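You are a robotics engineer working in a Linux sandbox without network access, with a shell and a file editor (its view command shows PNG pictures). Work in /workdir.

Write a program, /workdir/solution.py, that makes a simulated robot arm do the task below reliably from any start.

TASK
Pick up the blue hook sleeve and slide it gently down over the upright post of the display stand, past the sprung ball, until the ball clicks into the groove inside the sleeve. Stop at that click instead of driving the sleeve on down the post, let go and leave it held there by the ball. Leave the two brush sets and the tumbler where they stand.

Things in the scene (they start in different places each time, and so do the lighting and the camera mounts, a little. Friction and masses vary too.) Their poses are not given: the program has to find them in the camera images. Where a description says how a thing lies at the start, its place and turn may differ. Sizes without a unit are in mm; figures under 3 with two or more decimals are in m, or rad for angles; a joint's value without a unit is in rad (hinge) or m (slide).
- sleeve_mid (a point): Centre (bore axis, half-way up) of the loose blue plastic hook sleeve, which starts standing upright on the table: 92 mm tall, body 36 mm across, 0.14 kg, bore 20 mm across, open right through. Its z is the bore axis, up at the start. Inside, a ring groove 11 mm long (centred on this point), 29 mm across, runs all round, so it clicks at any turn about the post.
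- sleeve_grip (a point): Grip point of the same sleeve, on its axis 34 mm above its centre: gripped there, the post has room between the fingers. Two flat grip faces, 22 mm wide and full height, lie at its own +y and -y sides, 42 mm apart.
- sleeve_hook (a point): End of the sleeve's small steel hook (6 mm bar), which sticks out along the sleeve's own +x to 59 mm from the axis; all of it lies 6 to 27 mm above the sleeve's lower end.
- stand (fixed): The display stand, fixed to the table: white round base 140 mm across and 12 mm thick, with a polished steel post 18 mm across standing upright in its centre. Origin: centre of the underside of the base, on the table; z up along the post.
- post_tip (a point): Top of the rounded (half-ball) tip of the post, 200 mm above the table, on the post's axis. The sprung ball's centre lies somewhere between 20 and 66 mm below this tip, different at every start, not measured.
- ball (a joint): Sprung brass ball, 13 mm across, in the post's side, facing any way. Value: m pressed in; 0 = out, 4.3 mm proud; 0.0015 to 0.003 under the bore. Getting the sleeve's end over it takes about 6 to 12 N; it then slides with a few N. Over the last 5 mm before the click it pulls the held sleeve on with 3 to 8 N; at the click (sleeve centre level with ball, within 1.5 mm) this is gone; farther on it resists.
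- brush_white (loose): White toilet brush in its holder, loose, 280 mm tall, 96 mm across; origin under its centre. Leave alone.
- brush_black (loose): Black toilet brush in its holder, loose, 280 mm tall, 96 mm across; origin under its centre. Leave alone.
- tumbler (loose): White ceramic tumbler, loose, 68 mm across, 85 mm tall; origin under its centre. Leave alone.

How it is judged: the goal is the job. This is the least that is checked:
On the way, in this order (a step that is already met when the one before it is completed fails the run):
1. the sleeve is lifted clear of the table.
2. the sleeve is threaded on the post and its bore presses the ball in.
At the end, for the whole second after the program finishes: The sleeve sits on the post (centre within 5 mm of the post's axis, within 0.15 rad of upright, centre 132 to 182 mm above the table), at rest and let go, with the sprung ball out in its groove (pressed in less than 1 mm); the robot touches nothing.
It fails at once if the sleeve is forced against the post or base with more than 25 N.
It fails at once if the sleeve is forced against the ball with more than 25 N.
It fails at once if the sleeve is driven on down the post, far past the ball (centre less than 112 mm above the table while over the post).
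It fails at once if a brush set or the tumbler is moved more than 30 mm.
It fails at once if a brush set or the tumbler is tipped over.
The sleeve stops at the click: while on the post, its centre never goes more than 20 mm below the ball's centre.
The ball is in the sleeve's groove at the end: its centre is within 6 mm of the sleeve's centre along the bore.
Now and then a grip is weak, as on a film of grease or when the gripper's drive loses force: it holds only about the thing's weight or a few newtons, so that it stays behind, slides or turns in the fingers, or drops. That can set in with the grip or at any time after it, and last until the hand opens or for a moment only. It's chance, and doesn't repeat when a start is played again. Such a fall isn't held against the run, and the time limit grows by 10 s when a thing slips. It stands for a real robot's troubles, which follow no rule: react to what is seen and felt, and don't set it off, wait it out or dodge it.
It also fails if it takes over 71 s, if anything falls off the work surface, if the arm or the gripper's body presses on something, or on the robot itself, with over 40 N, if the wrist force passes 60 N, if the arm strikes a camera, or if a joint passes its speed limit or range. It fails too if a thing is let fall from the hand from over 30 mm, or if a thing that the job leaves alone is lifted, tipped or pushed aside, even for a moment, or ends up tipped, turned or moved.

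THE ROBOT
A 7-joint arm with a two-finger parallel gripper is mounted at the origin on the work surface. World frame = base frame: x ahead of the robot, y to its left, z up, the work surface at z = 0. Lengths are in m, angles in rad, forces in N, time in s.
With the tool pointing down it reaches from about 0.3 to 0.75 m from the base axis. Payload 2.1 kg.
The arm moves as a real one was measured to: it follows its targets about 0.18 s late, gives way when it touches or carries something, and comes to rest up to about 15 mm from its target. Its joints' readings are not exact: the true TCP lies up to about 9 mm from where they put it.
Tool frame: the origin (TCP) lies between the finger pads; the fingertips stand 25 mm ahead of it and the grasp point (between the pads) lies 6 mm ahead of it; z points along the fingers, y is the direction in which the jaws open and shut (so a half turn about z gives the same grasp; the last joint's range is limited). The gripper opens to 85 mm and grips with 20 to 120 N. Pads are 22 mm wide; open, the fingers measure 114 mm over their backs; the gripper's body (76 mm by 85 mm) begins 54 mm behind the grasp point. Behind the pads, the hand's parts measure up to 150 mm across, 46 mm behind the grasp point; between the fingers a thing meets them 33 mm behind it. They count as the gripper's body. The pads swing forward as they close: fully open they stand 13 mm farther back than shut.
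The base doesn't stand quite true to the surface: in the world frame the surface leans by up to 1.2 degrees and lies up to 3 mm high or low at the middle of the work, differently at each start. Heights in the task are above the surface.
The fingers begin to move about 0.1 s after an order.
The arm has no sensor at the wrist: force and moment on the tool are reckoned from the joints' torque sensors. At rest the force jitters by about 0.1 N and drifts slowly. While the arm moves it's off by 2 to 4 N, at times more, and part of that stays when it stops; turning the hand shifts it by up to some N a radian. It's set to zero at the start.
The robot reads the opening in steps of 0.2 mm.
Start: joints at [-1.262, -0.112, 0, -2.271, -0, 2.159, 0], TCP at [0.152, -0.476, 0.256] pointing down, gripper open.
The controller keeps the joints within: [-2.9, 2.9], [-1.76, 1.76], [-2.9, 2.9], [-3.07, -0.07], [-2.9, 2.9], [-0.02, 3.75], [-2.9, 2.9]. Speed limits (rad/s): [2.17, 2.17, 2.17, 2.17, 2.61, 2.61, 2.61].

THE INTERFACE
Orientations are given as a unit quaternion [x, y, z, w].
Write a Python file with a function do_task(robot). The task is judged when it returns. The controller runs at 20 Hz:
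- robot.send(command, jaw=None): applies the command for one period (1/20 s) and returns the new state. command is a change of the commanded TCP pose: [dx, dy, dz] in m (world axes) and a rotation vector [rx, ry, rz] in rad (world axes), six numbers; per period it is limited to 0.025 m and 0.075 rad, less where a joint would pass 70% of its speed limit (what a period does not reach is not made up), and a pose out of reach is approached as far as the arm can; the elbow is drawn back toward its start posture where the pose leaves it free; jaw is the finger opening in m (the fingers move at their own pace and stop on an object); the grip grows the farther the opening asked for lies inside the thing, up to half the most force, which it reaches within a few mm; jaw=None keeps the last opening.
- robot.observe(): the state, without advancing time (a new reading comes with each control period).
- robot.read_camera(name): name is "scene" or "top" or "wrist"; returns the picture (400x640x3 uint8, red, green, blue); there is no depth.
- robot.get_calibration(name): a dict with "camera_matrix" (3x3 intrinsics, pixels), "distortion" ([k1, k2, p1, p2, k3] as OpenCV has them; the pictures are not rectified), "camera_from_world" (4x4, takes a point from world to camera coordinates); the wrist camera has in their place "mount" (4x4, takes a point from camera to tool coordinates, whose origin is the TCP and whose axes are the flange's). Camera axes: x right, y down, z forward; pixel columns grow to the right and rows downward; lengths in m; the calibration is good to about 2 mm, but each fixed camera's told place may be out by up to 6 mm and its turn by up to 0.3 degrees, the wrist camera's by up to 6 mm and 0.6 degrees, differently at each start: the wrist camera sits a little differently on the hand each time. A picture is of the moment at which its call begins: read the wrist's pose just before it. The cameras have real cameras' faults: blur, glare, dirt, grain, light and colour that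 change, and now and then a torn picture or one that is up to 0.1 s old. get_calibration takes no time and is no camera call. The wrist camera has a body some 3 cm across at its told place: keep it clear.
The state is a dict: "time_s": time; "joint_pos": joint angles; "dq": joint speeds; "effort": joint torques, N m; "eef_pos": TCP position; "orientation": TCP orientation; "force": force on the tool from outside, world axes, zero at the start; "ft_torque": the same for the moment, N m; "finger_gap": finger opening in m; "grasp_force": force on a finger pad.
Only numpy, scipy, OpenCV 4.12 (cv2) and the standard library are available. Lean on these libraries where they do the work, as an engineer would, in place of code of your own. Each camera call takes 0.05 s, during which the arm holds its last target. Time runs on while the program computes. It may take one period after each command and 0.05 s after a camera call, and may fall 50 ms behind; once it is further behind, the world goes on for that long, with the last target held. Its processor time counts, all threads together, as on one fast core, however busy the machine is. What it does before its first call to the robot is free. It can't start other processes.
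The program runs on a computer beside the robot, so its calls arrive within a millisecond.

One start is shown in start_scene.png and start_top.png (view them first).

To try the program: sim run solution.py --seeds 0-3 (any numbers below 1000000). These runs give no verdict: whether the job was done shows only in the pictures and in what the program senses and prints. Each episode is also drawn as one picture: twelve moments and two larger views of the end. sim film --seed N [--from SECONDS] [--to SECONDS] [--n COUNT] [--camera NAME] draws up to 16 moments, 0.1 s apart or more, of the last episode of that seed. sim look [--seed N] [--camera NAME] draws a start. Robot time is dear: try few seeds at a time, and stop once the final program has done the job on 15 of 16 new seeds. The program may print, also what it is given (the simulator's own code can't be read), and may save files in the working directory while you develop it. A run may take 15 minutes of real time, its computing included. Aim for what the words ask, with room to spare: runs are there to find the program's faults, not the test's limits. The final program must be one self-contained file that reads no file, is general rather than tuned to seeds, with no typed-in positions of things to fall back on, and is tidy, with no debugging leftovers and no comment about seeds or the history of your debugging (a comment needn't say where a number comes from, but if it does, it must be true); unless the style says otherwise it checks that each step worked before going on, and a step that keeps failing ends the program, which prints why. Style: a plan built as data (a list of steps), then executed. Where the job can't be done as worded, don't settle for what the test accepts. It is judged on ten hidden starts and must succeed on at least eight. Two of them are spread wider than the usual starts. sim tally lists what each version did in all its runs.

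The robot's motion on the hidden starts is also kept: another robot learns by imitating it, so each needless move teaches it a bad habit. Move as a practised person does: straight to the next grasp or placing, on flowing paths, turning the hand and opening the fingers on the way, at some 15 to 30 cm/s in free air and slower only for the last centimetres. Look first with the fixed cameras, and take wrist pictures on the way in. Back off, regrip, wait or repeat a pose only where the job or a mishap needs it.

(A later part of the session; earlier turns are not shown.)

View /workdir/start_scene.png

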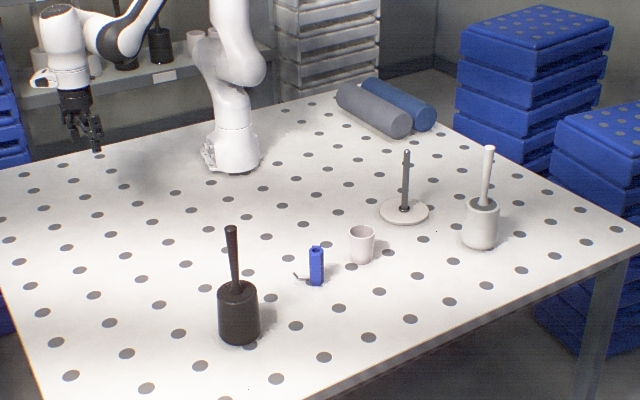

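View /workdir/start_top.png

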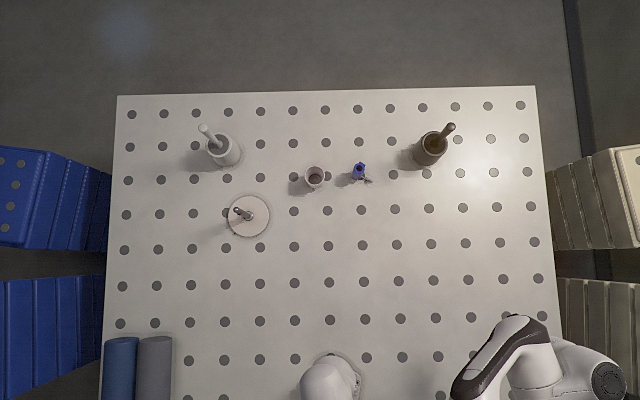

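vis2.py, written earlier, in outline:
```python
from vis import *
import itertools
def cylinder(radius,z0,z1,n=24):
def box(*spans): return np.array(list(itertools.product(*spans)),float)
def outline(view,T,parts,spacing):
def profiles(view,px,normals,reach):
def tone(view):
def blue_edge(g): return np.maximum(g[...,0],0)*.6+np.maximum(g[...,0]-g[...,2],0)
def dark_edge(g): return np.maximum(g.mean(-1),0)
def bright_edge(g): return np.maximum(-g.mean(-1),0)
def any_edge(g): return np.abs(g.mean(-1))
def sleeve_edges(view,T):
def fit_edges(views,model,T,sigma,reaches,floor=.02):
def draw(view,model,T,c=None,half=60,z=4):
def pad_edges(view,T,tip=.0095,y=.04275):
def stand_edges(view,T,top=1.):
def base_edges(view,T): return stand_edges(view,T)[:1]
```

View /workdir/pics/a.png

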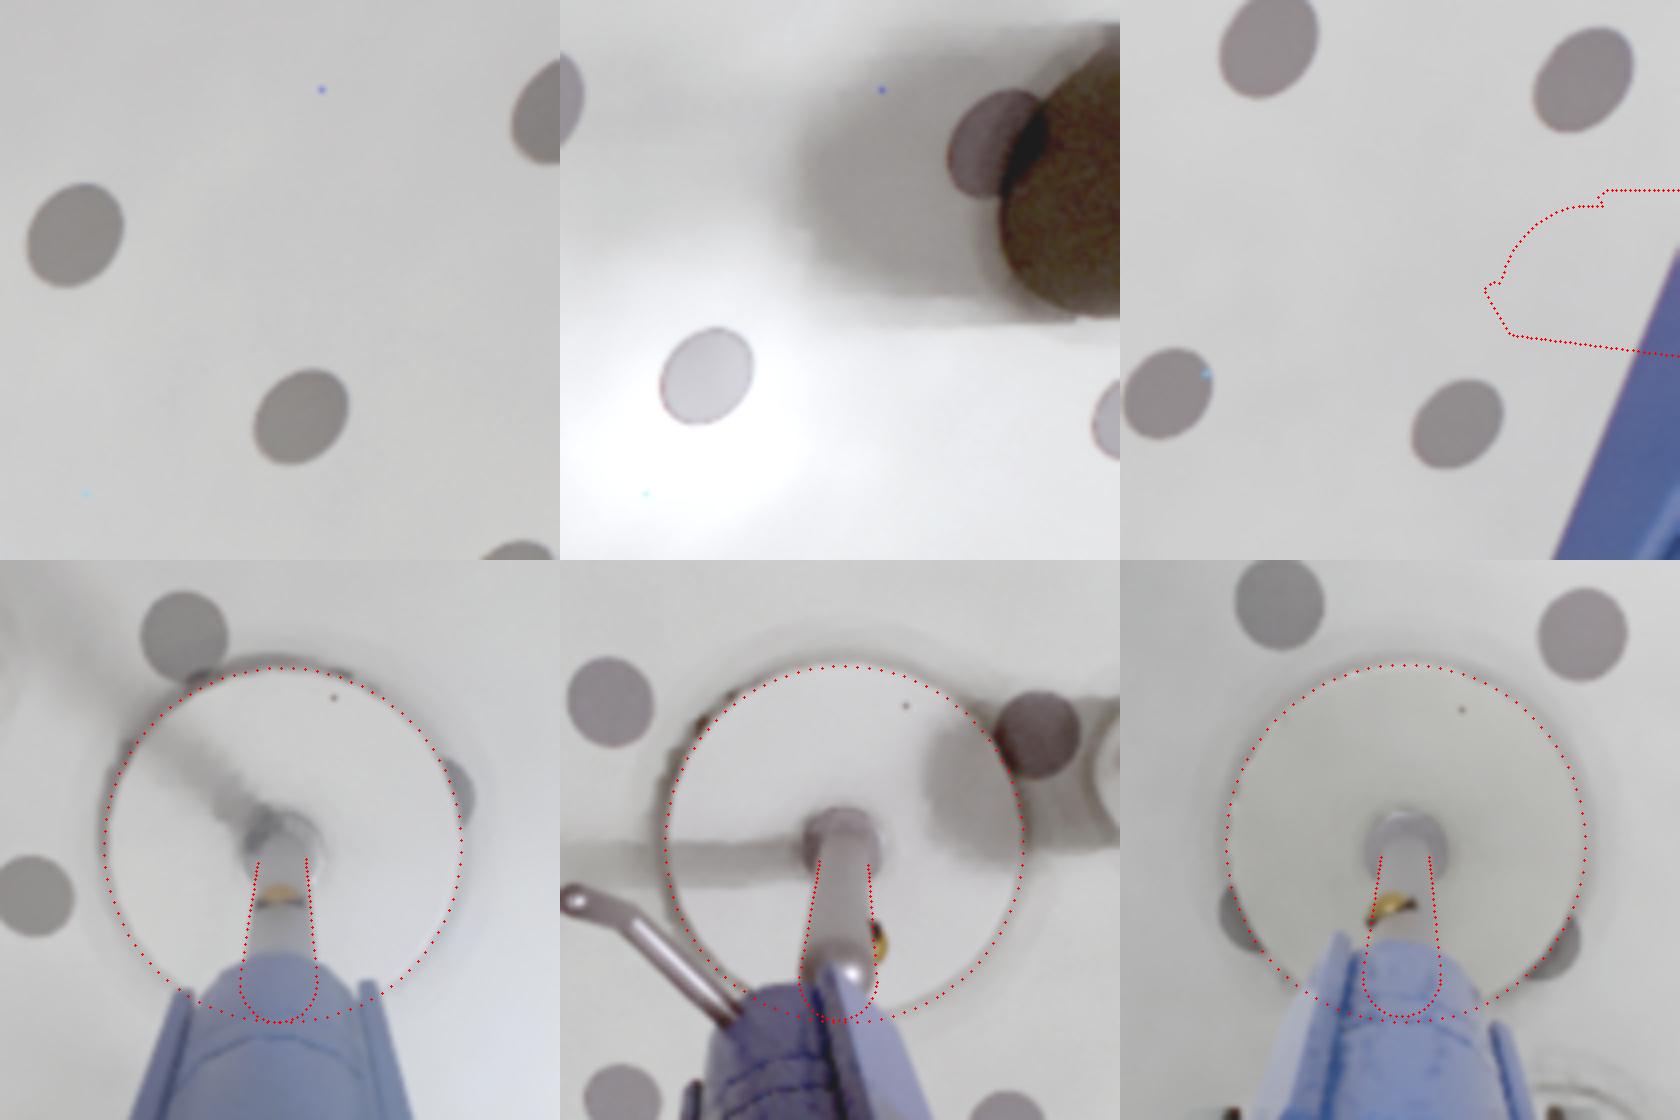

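```bash
cd /workdir; cat > t10.py <<'E'
import pickle,glob,time
import vis2
from vis2 import *
np.set_printoptions(precision=2,suppress=True,linewidth=200)
E=[pickle.load(open(f,'rb')) for f in sorted(glob.glob('data/e_*.pkl'))]
rv=lambda T:np.degrees(Rotation.from_matrix(T[:3,:3]).as_rotvec())
C=[]
for e,S in zip(E,[pose((0,0,np.radians(36)),(.482,-.0745,0)),pose((0,0,np.radians(-177)),(.5632,.119,0)),pose((0,0,np.radians(-26)),(.5117,-.261,0))]):
    cal=e['cal'];top,sc=[tone(mkview(e['raw'][n],cal[n])) for n in('top','scene')];tb=Table(top,sc)
    M=cal['wrist']['mount']
    for ph in('above','down'):
        _,st,im=[p for p in e['pics'] if p[0]==ph][-1]
        v=tone(mkview([im],cal['wrist'],inv(tb.lean)@tool(st)@M));tb.register(v)
        T,q=fit_edges([v],sleeve_edges,S,[.02,.02,.2,.004,.004,.004],(4,3,2,2),.04);C.append((v,T));print(T[:3,3]*1e3,rv(T),q)
cv2.imwrite('pics/a.png',np.vstack([np.hstack([draw(v,sleeve_edges,T,None,64,5) for v,T in C[k::2]]) for k in(0,1)]))
def sc(p):
    r,w,y0,y1,z0,z1,b=np.array(p)/1e3
    vis2.SLEEVE[:]=[cylinder(r,0,H),box((-w,w),(y0,y1),(z0,z1)),box((-w,w),(-y1,-y0),(z0,z1))];vis2.BORE=cylinder(b,H,H)[:24]
    return np.mean([fit_edges([v],sleeve_edges,T,[.02,.02,.2,.004,.004,.004],(3,2,2),.04)[1] for v,T in C])
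p=[18,11,18,21,0,92,10];best=sc(p)
for it in range(4):
    for i in (0,1,2,4,5,6):
        for d in(.5,-.5,1,-1):
            q=list(p);q[i]+=d;s=sc(q)
            if s>best:best,p=s,q
    print(p,best)
E
OMP_NUM_THREADS=1 python t10.py
```

View /workdir/pics/a.png

```text
[483.53 -74.4   -4.96] [ 0.07 -0.16 37.35] 0.6395833
[483.24 -74.3   -4.35] [-0.02  0.01 37.92] 0.59167147
[565.4  116.9   -4.17] [   0.48    0.26 -178.34] 0.5883785
[565.5  117.36  -2.72] [   0.56   -0.16 -177.99] 0.498244
[ 513.28 -261.32   -2.95] [ -0.17  -0.36 -26.11] 0.62141997
[ 513.43 -260.7    -2.97] [ -0.49  -0.7  -26.42] 0.61562485
[17.5, 10.5, 16.5, 21, 0, 92, 10.5] 0.7302813
[17.5, 10.5, 16.5, 21, 0, 92, 10.5] 0.7302813
[17.5, 10.5, 16.5, 21, 0, 92, 10.5] 0.7302813
[17.5, 10.5, 16.5, 21, 0, 92, 10.5] 0.7302813
```

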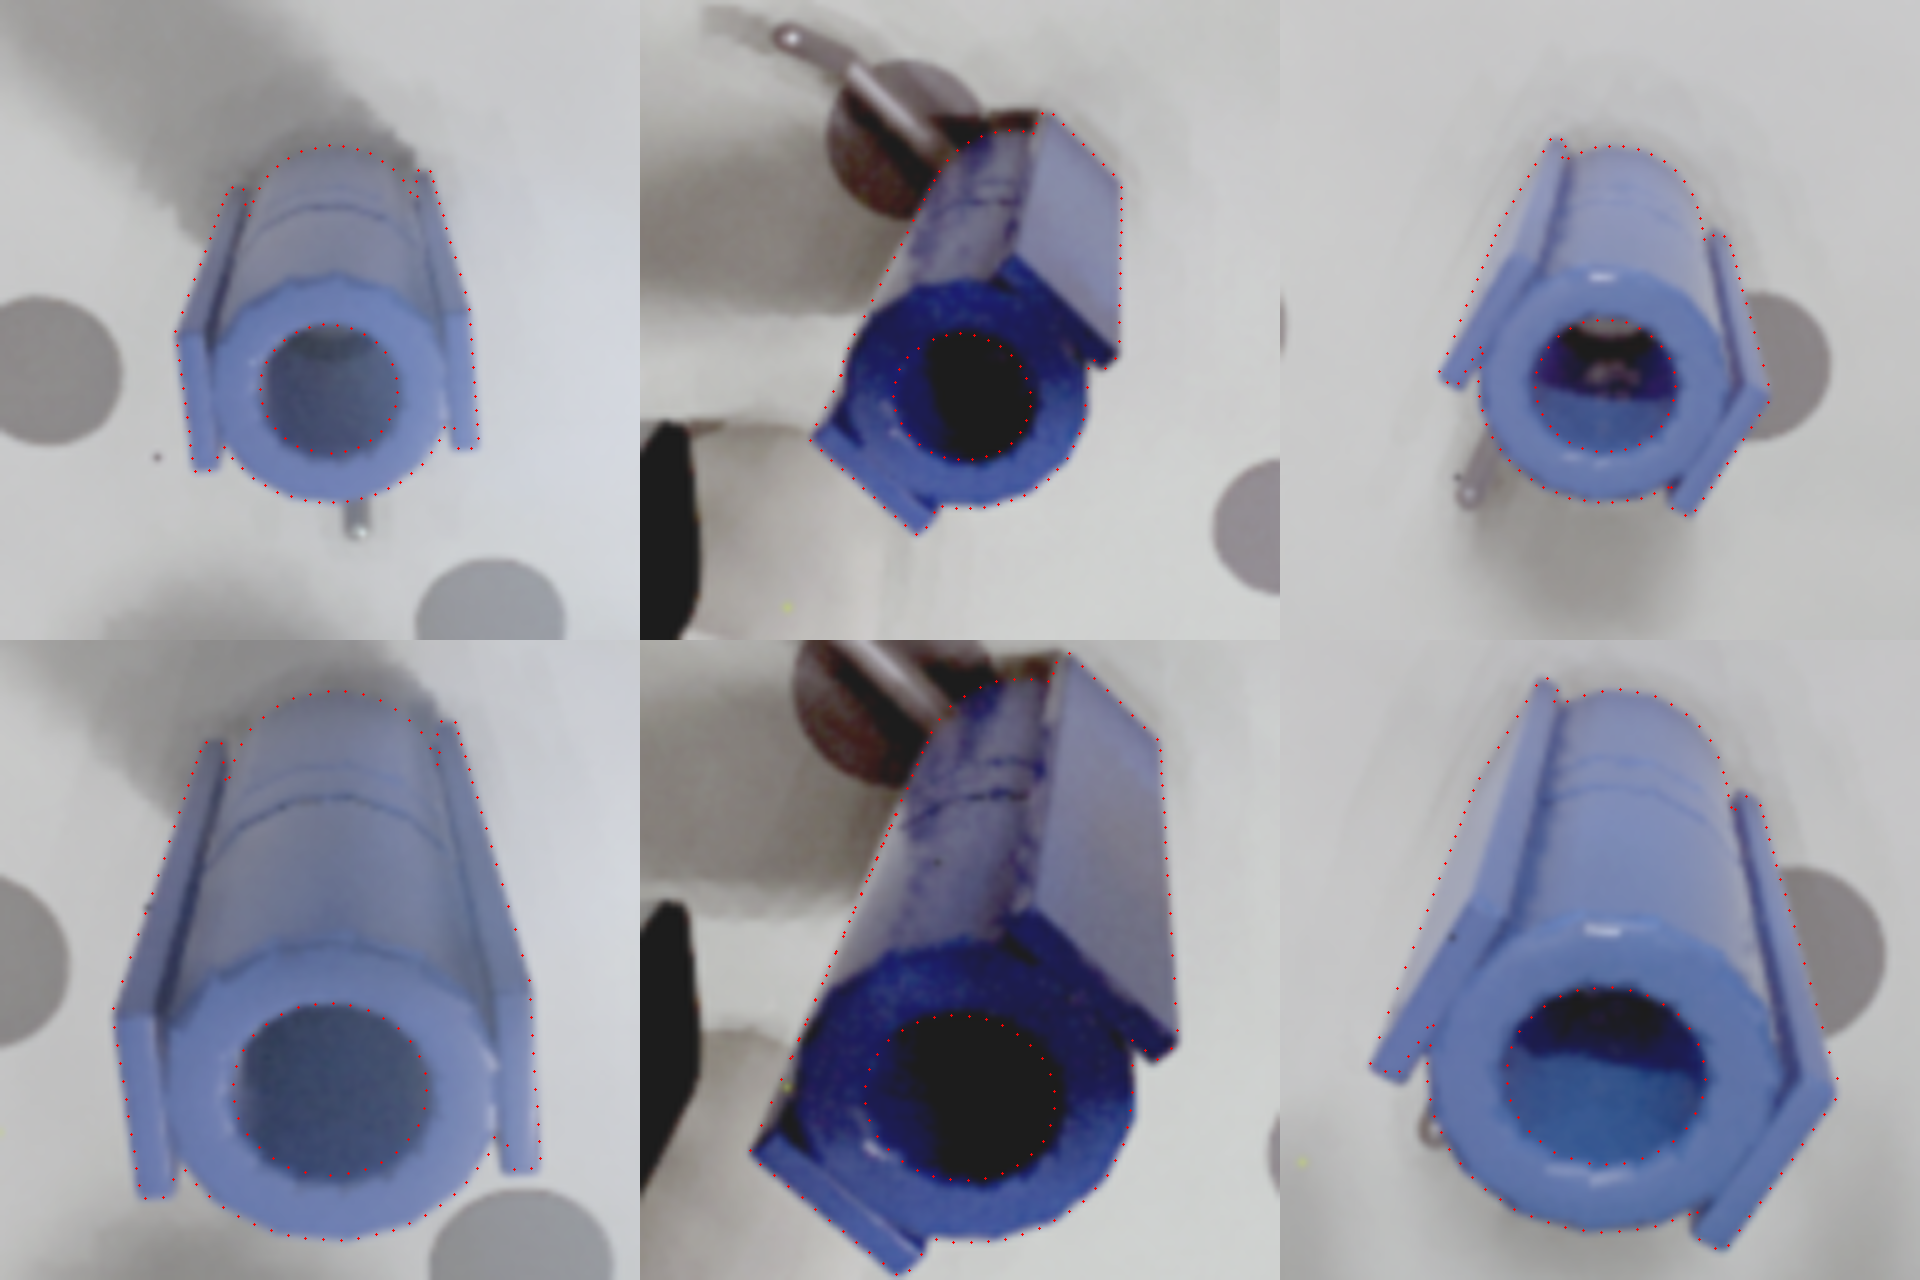

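```bash
cd /workdir; python - <<'E'
s=open('t10.py').read()
s=s[:s.index("cv2.imwrite")]+'''
from scipy.optimize import minimize
for pw in (.5,1,2):
  for v,T in C:
    w=np.percentile(v.image[64:280,120:520].reshape(-1,3),60,axis=0).astype('f4');v.tone=cv2.GaussianBlur((v.image/w+.02)**pw,(0,0),.7)
  def fits(p):
    r,w,y0,y1,h,b=np.array(p)/1e3
    vis2.SLEEVE[:]=[cylinder(r,0,h),box((-w,w),(y0,y1),(0,h)),box((-w,w),(-y1,-y0),(0,h))];vis2.BORE=cylinder(b,h,h)[:24]
    return [fit_edges([v],sleeve_edges,T,[.02,.02,.2,.004,.004,.004],(3,2,2),.04) for v,T in C]
  for p in ([18,11,17,21,92,10.2],[17.6,10.6,17,20.6,92,10.4],[17.4,10.5,17,20.4,92,10.4],[17.6,10.6,17,20.6,90,10.4],[17.6,10.6,17,20.6,94,10.4],[17.5,10.6,17,20.8,92,10.4],[17.8,10.8,17,20.8,92,10.4]):
    F=fits(p);print(pw,p,np.array([f[0][2,3]*1e3 for f in F]),np.mean([f[1] for f in F]))
'''
open('t11.py','w').write(s)
E
OMP_NUM_THREADS=1 python t11.py
```

```text
[483.53 -74.4   -4.96] [ 0.07 -0.16 37.35] 0.6395833
[483.24 -74.3   -4.35] [-0.02  0.01 37.92] 0.59167147
[565.4  116.9   -4.17] [   0.48    0.26 -178.34] 0.5883785
[565.5  117.36  -2.72] [   0.56   -0.16 -177.99] 0.498244
[ 513.28 -261.32   -2.95] [ -0.17  -0.36 -26.11] 0.62141997
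[ 513.43 -260.7    -2.97] [ -0.49  -0.7  -26.42] 0.61562485
0.5 [18, 11, 17, 21, 92, 10.2] [-5.39 -4.72 -4.47 -2.56 -3.32 -3.24] 0.65207714
0.5 [17.6, 10.6, 17, 20.6, 92, 10.4] [-2.47 -2.22 -2.22 -0.5  -1.02 -1.52] 0.6650889
0.5 [17.4, 10.5, 17, 20.4, 92, 10.4] [-1.44 -1.1  -1.22  0.39  0.22 -0.61] 0.6770091
0.5 [17.6, 10.6, 17, 20.6, 90, 10.4] [-1.02 -0.21 -0.47  0.76  0.97  0.37] 0.68038493
0.5 [17.6, 10.6, 17, 20.6, 94, 10.4] [-4.33 -3.8  -3.92 -2.56 -2.53 -3.34] 0.67457724
0.5 [17.5, 10.6, 17, 20.8, 92, 10.4] [-3.76 -2.97 -2.51 -1.13 -1.41 -1.9 ] 0.7078143
0.5 [17.8, 10.8, 17, 20.8, 92, 10.4] [-4.11 -3.44 -3.8  -1.73 -2.32 -2.59] 0.686434
1 [18, 11, 17, 21, 92, 10.2] [-5.05 -4.39 -4.93 -2.68 -2.96 -3.11] 0.67390823
1 [17.6, 10.6, 17, 20.6, 92, 10.4] [-1.91 -1.71 -2.08  0.1  -0.74 -1.1 ] 0.70361143
1 [17.4, 10.5, 17, 20.4, 92, 10.4] [-1.05 -0.72 -0.86  0.52  0.5  -0.27] 0.7053768
1 [17.6, 10.6, 17, 20.6, 90, 10.4] [-0.66 -0.2  -1.27  1.67  1.14  0.65] 0.71111625
1 [17.6, 10.6, 17, 20.6, 94, 10.4] [-3.97 -3.42 -3.51 -2.09 -2.23 -3.02] 0.6844724
1 [17.5, 10.6, 17, 20.8, 92, 10.4] [-3.14 -2.63 -2.27 -0.97 -1.12 -1.62] 0.7229567
1 [17.8, 10.8, 17, 20.8, 92, 10.4] [-3.75 -3.08 -3.69 -1.35 -1.93 -2.35] 0.7135544
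2 [18, 11, 17, 21, 92, 10.2] [-4.09 -3.56 -4.07 -1.78 -3.43 -3.06] 0.6282787
2 [17.6, 10.6, 17, 20.6, 92, 10.4] [-0.99 -1.43 -1.39  0.71  0.05 -0.75] 0.6560438
2 [17.4, 10.5, 17, 20.4, 92, 10.4] [ 0.04 -0.15  0.25  2.06  1.06  0.35] 0.6817486
2 [17.6, 10.6, 17, 20.6, 90, 10.4] [0.28 0.74 0.78 2.82 1.25 0.82] 0.6420945
2 [17.6, 10.6, 17, 20.6, 94, 10.4] [-2.74 -2.93 -2.72 -1.28 -1.81 -2.47] 0.6353753
2 [17.5, 10.6, 17, 20.8, 92, 10.4] [-2.01 -2.21 -1.68 -0.11 -0.69 -1.32] 0.6725664
2 [17.8, 10.8, 17, 20.8, 92, 10.4] [-2.32 -2.34 -2.44 -0.51 -1.54 -1.89] 0.6527571
```

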